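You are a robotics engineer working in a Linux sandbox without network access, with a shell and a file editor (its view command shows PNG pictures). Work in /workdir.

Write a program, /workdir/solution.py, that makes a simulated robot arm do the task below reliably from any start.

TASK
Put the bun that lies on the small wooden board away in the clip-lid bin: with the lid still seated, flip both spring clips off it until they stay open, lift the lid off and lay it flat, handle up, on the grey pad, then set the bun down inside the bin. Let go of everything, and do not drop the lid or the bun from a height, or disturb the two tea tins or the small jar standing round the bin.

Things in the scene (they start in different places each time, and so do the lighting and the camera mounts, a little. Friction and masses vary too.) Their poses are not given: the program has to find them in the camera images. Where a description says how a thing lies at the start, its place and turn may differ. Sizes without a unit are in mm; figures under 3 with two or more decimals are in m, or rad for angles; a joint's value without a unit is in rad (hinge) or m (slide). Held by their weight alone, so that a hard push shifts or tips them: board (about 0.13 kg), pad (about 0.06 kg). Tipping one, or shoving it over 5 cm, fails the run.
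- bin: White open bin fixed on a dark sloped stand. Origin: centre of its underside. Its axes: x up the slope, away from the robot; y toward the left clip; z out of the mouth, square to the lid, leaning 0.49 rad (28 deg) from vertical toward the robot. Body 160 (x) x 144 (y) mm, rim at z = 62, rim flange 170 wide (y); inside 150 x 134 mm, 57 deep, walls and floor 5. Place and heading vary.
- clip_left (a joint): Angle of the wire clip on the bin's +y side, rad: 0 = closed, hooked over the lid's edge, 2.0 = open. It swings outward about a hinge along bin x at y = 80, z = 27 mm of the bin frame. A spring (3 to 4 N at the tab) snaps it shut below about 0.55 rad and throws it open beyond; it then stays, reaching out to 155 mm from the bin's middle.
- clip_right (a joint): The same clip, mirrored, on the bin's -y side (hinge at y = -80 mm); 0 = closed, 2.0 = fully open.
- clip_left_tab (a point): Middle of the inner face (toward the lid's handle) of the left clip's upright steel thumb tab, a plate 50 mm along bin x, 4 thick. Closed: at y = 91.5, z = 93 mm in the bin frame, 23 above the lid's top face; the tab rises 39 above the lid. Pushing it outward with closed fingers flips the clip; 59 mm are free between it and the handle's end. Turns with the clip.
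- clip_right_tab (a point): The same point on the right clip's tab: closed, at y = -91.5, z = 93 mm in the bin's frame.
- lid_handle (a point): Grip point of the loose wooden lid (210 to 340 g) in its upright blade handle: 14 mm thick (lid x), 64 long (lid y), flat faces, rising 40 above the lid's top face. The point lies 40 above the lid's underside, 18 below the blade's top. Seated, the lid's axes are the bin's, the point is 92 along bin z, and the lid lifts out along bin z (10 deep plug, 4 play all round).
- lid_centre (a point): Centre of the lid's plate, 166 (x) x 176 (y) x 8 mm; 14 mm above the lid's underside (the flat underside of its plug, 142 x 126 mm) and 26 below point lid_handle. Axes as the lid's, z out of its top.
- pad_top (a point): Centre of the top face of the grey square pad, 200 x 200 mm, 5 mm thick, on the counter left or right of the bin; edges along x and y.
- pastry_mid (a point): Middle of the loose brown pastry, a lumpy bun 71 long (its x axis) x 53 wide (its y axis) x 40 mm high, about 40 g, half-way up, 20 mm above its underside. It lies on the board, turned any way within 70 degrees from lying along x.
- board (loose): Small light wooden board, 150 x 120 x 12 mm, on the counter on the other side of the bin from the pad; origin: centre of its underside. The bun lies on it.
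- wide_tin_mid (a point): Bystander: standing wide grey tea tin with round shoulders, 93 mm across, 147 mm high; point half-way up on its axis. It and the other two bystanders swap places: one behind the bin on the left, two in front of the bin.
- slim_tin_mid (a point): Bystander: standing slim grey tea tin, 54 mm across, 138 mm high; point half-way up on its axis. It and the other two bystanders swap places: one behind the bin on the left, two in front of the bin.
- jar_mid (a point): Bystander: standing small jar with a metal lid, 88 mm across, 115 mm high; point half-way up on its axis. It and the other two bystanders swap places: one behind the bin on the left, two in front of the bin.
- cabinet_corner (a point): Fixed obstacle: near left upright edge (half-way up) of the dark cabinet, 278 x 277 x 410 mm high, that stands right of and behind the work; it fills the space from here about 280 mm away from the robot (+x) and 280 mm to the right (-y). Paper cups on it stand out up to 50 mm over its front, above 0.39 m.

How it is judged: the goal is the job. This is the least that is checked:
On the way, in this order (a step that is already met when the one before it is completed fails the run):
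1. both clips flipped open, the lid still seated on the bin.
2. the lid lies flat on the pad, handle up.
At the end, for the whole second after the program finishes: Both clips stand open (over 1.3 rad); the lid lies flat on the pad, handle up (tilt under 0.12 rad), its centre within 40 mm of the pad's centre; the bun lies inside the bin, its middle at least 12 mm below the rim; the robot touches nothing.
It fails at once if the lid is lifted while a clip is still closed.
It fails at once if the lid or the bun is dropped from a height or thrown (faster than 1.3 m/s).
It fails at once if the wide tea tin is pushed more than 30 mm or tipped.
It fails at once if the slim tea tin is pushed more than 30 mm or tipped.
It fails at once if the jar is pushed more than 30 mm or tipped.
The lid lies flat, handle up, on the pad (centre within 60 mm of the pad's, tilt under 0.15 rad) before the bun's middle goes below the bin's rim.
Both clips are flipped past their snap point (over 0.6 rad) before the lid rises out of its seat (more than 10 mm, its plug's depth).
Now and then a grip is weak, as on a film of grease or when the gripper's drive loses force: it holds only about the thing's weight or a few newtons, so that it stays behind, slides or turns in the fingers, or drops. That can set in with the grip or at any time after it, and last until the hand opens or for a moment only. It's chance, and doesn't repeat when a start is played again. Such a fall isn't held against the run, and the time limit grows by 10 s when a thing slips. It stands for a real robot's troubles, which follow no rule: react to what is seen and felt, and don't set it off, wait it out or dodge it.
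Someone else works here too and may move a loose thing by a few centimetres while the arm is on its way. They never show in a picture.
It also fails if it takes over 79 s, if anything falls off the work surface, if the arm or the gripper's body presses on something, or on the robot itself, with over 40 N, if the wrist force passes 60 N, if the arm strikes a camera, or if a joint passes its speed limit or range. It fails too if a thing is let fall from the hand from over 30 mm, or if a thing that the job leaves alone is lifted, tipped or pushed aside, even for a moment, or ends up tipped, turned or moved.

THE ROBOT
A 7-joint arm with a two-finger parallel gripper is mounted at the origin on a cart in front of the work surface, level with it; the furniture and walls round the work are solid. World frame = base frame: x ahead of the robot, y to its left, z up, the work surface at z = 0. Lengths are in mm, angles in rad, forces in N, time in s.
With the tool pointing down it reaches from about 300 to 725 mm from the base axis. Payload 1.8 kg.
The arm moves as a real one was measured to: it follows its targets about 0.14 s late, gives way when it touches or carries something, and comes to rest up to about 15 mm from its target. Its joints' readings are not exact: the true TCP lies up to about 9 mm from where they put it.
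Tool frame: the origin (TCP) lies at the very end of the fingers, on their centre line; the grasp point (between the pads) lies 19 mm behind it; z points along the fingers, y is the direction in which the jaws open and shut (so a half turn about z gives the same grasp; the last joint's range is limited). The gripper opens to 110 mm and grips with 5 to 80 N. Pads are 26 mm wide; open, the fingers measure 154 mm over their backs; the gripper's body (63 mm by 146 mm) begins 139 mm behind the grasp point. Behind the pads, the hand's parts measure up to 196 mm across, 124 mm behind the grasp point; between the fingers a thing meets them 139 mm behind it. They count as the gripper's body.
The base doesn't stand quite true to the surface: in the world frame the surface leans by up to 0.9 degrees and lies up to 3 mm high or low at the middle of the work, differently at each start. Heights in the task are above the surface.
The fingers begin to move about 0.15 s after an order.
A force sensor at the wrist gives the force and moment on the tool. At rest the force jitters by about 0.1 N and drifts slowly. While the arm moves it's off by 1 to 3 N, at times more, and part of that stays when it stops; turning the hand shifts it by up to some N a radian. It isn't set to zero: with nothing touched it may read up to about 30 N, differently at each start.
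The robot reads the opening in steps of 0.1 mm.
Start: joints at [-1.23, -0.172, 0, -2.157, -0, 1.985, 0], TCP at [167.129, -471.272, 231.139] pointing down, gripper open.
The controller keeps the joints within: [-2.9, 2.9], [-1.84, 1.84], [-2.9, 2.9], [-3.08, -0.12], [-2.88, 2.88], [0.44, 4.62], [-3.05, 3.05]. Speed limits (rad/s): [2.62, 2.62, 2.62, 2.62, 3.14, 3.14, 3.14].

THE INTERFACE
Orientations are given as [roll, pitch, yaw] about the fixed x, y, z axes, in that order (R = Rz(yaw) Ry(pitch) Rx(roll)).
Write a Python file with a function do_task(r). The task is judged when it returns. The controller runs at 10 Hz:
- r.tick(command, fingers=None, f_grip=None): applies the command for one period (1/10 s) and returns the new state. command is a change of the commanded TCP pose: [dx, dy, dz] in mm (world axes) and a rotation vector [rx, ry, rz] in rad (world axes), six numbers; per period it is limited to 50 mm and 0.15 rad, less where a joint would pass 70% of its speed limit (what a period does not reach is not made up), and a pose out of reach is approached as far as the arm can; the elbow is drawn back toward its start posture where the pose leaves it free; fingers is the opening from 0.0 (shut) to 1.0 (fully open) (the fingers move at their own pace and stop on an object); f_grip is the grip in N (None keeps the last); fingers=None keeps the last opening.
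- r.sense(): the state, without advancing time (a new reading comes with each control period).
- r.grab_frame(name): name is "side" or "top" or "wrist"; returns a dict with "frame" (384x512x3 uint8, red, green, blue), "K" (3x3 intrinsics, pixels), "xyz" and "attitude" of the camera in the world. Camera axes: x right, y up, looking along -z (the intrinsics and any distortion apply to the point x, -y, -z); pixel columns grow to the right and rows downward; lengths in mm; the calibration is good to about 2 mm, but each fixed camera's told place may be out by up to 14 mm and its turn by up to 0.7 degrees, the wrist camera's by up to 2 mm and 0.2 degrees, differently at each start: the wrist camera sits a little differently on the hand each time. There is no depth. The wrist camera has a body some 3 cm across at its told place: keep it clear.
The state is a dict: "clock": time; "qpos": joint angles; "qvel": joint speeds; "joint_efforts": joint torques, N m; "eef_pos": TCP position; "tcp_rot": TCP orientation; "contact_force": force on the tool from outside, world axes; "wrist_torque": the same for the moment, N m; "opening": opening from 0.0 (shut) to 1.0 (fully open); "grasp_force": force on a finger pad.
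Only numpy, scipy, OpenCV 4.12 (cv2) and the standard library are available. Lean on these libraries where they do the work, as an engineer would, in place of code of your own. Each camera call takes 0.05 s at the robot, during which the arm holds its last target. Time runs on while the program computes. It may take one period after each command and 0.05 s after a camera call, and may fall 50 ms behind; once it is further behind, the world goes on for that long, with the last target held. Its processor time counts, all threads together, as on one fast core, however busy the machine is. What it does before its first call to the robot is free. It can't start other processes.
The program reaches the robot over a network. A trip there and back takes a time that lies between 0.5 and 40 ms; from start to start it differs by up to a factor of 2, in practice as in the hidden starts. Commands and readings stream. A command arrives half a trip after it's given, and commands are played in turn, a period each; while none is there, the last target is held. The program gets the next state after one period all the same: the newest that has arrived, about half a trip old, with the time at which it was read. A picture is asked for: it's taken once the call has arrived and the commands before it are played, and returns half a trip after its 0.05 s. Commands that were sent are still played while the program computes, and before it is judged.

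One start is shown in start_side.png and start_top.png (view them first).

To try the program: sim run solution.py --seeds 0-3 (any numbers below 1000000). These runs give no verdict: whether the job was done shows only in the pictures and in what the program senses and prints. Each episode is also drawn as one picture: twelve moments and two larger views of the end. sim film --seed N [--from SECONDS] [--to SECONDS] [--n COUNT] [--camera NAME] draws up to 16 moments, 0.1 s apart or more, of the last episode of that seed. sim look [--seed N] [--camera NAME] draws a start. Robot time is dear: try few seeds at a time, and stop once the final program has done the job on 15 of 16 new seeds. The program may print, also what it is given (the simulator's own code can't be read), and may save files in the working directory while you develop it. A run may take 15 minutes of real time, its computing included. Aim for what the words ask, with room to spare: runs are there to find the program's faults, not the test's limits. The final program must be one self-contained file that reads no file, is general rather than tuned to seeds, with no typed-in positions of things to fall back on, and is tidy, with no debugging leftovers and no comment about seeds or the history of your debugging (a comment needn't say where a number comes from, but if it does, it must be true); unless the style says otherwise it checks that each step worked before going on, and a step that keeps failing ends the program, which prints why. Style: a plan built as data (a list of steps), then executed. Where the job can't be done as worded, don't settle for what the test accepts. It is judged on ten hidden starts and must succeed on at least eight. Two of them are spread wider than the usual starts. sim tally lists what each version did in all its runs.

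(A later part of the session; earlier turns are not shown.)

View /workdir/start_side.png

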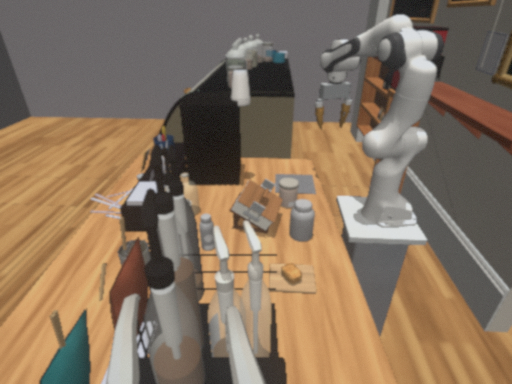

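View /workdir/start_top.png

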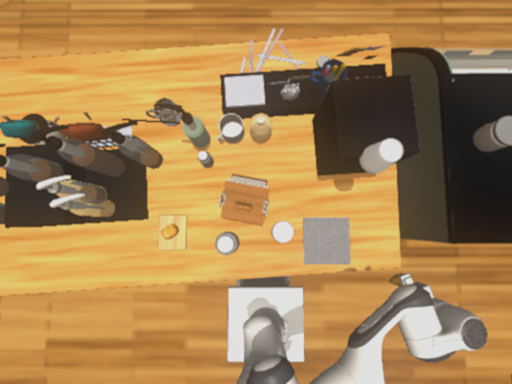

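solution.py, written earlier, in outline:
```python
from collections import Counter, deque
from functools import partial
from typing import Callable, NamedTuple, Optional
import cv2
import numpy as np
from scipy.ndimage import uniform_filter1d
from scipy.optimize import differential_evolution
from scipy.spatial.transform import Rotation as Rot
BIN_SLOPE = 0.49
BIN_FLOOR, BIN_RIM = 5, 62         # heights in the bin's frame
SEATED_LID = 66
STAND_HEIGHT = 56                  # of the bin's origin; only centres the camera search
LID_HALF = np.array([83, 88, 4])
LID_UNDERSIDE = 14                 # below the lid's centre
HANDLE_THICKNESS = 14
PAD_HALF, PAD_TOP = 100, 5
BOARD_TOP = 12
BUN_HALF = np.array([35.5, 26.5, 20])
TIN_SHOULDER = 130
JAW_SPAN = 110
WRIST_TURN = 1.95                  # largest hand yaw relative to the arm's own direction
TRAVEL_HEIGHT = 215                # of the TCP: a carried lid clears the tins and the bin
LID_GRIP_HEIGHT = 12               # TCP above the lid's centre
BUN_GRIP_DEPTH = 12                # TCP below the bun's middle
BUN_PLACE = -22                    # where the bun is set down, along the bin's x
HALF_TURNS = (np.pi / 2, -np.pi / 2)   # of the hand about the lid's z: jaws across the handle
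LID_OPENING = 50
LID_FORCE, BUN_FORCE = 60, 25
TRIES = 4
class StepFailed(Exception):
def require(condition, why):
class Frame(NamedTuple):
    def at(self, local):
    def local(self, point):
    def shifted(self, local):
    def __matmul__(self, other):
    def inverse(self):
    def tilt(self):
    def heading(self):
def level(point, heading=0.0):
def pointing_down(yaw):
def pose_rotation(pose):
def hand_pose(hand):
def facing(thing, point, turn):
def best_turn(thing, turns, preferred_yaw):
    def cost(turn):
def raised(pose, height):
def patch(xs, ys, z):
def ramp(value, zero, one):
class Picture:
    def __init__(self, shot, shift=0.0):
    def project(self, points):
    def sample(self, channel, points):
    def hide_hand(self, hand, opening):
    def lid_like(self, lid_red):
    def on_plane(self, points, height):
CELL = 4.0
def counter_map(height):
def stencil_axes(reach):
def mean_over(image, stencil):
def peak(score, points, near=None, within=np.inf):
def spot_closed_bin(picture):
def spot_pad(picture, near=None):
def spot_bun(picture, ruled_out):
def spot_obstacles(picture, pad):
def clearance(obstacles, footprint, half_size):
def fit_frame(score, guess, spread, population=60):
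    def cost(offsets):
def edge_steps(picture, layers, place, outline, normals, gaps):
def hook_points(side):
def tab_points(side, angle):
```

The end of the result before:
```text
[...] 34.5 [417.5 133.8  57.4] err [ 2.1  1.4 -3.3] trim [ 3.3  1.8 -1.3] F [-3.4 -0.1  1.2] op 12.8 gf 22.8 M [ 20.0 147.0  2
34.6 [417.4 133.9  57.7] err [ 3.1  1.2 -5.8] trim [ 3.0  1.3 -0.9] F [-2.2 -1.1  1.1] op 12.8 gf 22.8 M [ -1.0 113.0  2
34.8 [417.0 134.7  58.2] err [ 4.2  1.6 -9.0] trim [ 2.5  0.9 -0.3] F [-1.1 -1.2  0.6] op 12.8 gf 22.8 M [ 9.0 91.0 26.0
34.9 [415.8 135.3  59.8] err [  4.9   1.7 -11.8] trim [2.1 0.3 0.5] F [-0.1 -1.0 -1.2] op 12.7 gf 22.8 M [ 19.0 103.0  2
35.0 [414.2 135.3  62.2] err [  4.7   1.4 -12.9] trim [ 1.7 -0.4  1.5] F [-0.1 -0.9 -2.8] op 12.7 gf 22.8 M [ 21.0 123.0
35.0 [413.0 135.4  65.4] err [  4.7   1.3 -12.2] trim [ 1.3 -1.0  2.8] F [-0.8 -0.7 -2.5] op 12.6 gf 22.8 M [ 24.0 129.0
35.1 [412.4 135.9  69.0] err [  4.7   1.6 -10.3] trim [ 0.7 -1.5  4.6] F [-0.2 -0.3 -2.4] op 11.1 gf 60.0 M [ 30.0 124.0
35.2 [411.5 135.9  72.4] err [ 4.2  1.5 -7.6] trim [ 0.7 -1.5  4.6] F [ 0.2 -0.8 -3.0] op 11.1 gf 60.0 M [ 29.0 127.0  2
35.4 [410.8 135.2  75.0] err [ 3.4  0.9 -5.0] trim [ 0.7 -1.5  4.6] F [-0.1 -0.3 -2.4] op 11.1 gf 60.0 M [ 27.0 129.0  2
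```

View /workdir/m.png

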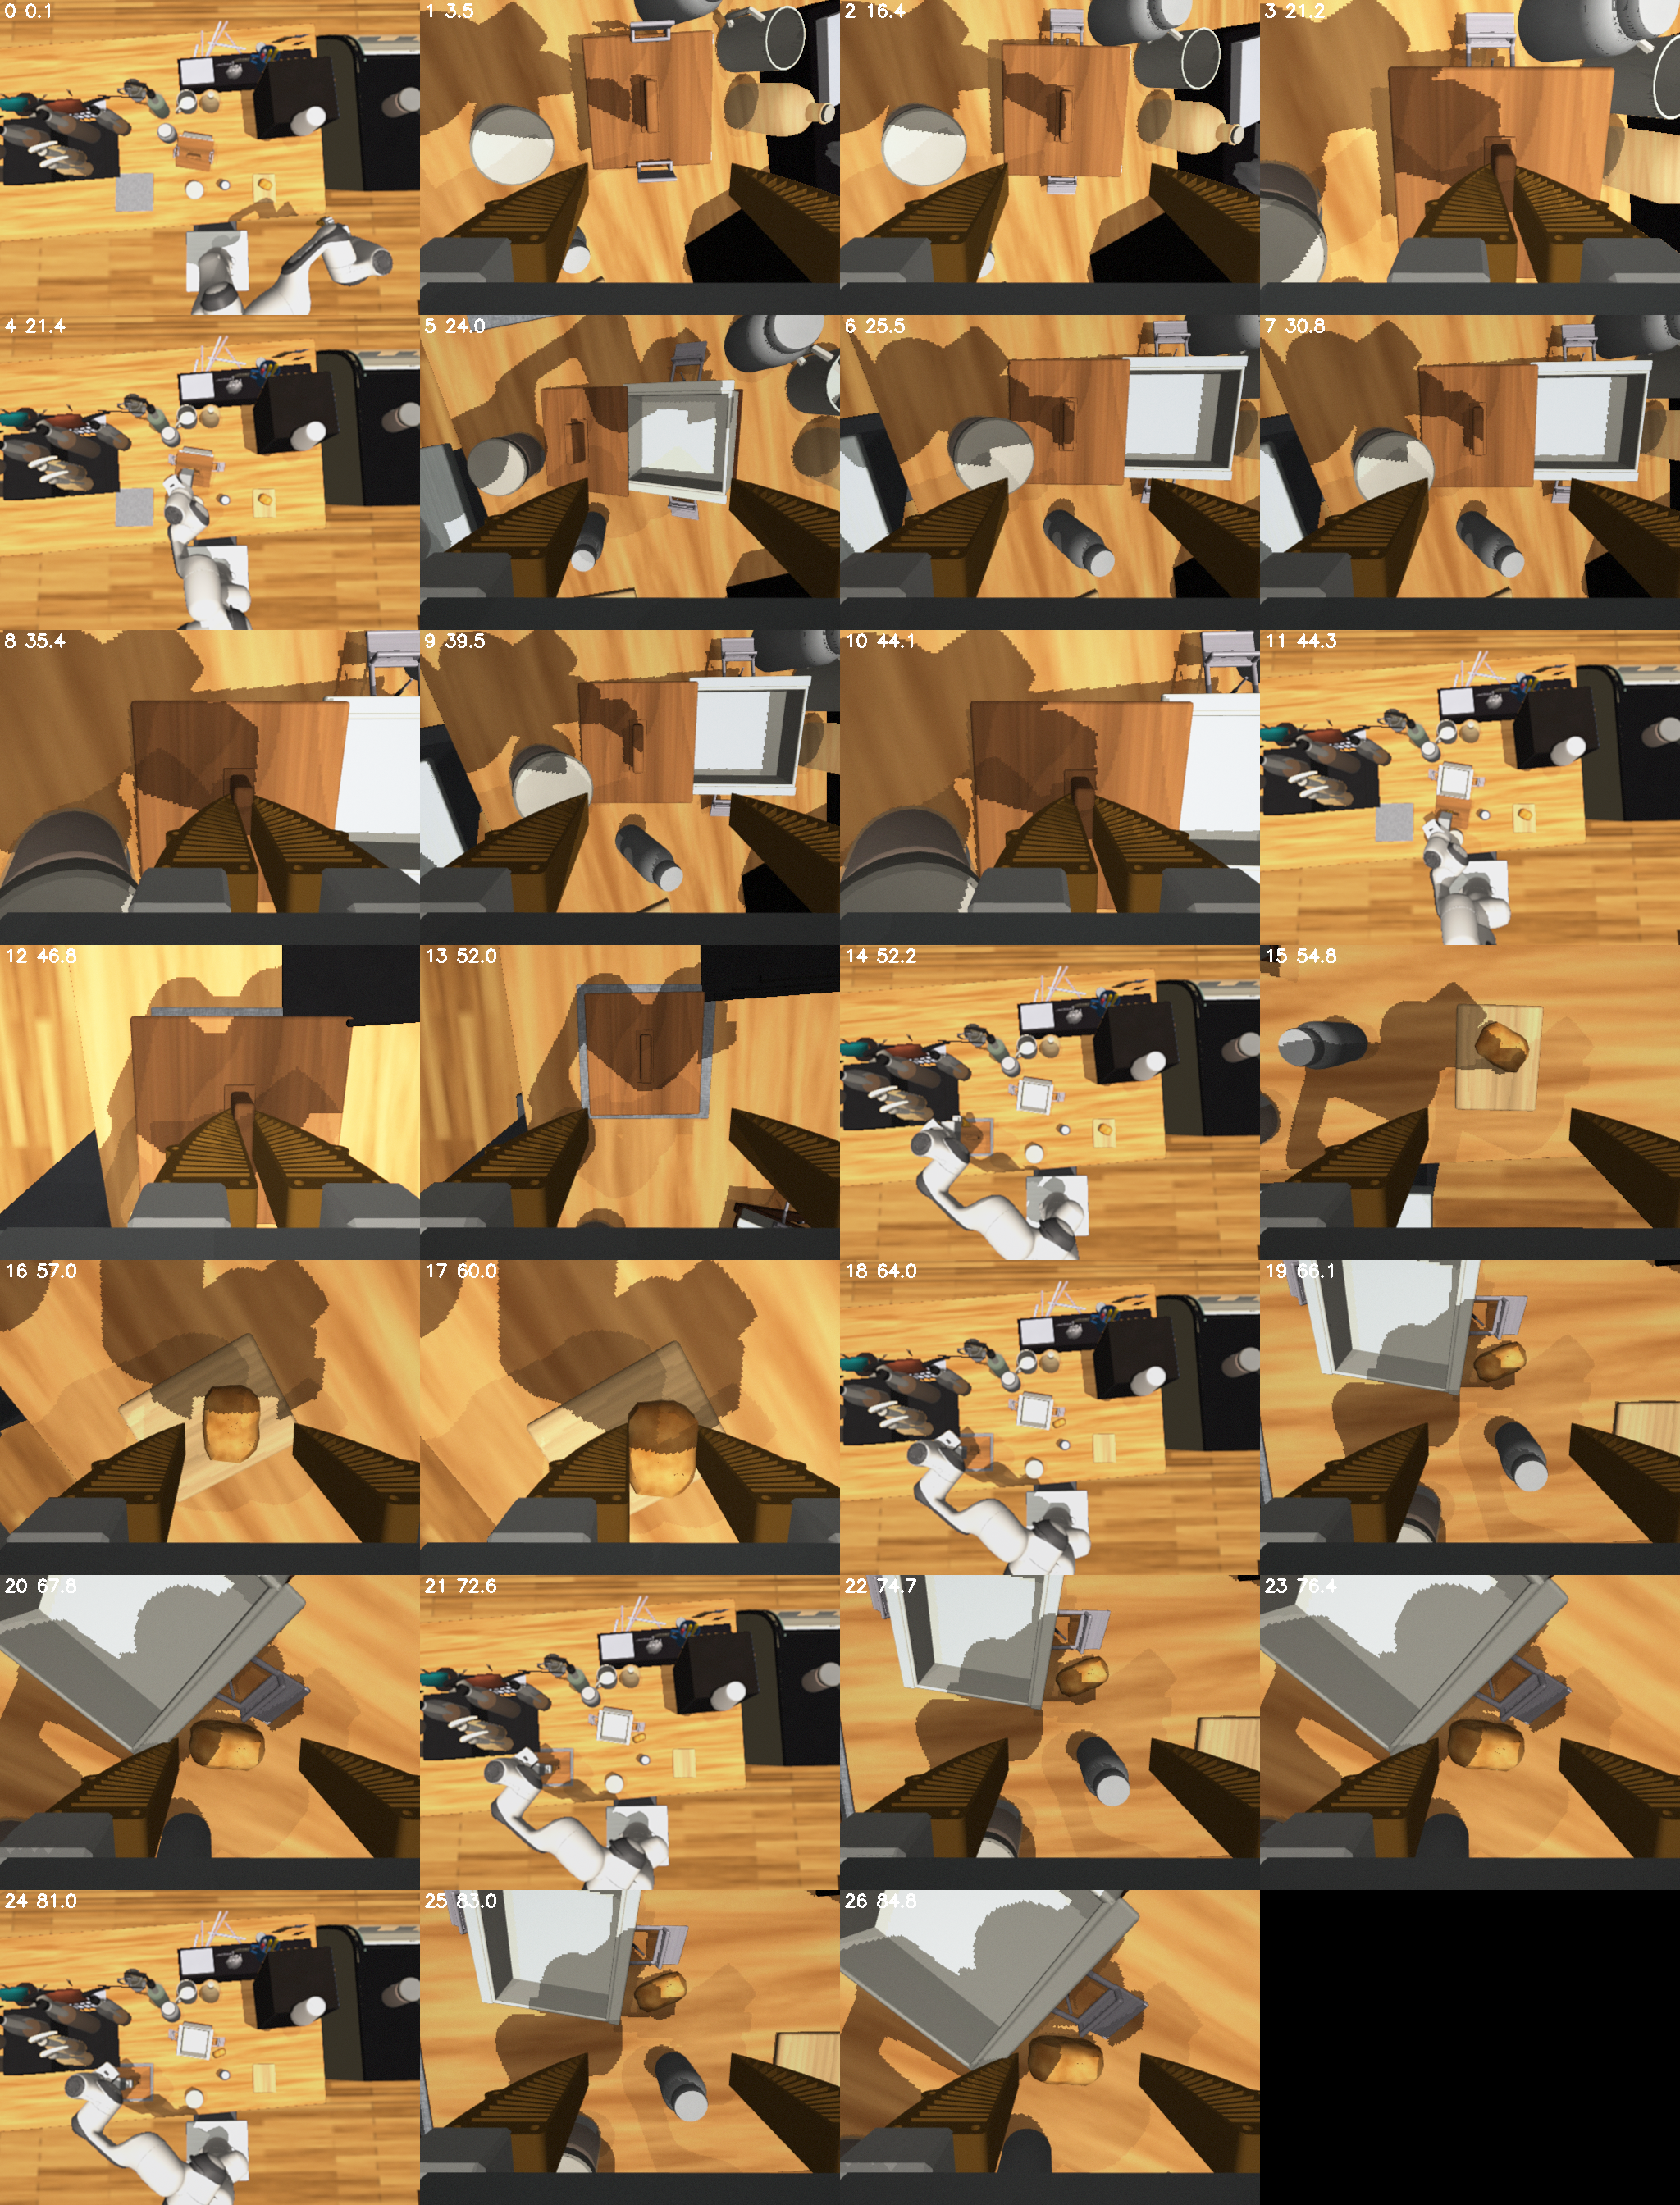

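```bash
cd /workdir; cat > t4.py <<'E'
from solution import *
import pickle,re,sys
np.set_printoptions(precision=0,suppress=True)
txt=open('runs.log').read()
for m in re.finditer(r'seed (\d+):.*?REC (\d+).*?survey \[(.*?)\].*?bin \[(.*?)\]',txt,re.S):
    if len(sys.argv)>1 and m[1] not in sys.argv[1:]: continue
    log,shots=pickle.load(open(f'd/r{m[2]}.pkl','rb')); sh=np.array(m[4].split(),float)-np.array(m[3].split(),float)
    p=Picture(shots[0][1],sh); pts=patch(np.arange(540,760.,2),np.arange(-330,-120.,2),0)
    dark=cv2.morphologyEx((p.sample(p.light,pts)<np.log(45)).astype(np.uint8)&(p.sample(p.grey,pts)>.5),cv2.MORPH_OPEN,np.ones((9,9)))
    P=pts[dark>0]; c=P[np.argmax(P[:,1]-P[:,0])]
    best={}
    for st,*_ in log:
        h=Frame(st['eef_pos'],Rot.from_euler('xyz',st['tcp_rot'])); w=st['opening']*55+43
        for k,pp,r in (('cam',[[70,-23,-222]],15),('body',[[x,y,z] for x in(-32,32) for y in(-73,73) for z in (-158,-230)]+[[x,y,-143] for x in(-22,22) for y in(-w,w)],0),('wrist',[[0,0,-260],[0,0,-330]],50)):
            for q in h.at(pp):
                d=np.linalg.norm(np.maximum([c[0]-q[0],q[1]-c[1],q[2]-410],0))-r
                if d<best.get(k,(1e9,))[0]: best[k]=(round(d),round(st['clock'],1))
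    Q=np.array([l[0]['qpos'] for l in log]); lo=np.array([-2.9,-1.84,-2.9,-3.08,-2.88,.44,-3.05]);hi=np.array([2.9,1.84,2.9,-.12,2.88,4.62,3.05])
    print(m[1],c,best,np.minimum(Q-lo,hi-Q).min(0).round(2).tolist())
E
python3 t4.py
```

```text
0 [ 638. -236.    0.] {'cam': (184, 41.3), 'body': (174, 37.1), 'wrist': (210, 40.8)} [1.67, 1.0, 2.32, 0.35, 1.88, 1.43, 1.57]
1 [ 640. -234.    0.] {'cam': (-8, 13.2), 'body': (3, 13.7), 'wrist': (19, 12.9)} [1.67, 1.28, 2.39, 0.5, 2.08, 1.5, 1.84]
2 [ 642. -234.    0.] {'cam': (143, 47.8), 'body': (160, 47.6), 'wrist': (180, 43.1)} [1.67, 0.95, 2.02, 0.18, 1.67, 1.53, 1.61]
3 [ 642. -236.    0.] {'cam': (114, 29.7), 'body': (85, 35.7), 'wrist': (133, 31.4)} [1.67, 1.01, 2.32, 0.24, 2.27, 1.43, 0.99]
4 [ 640. -232.    0.] {'cam': (108, 36.1), 'body': (108, 13.2), 'wrist': (155, 36.1)} [1.67, 1.1, 2.41, 0.35, 1.92, 1.53, 1.65]
5 [ 642. -228.    0.] {'cam': (209, 55.6), 'body': (147, 75.9), 'wrist': (188, 84.3)} [1.67, 0.67, 2.02, 0.04, 2.12, 1.32, 1.4]
6 [ 684. -314.    0.] {'cam': (127, 31.2), 'body': (129, 36.8), 'wrist': (162, 30.7)} [1.67, 0.88, 1.97, 0.37, 2.19, 1.0, 0.39]
```

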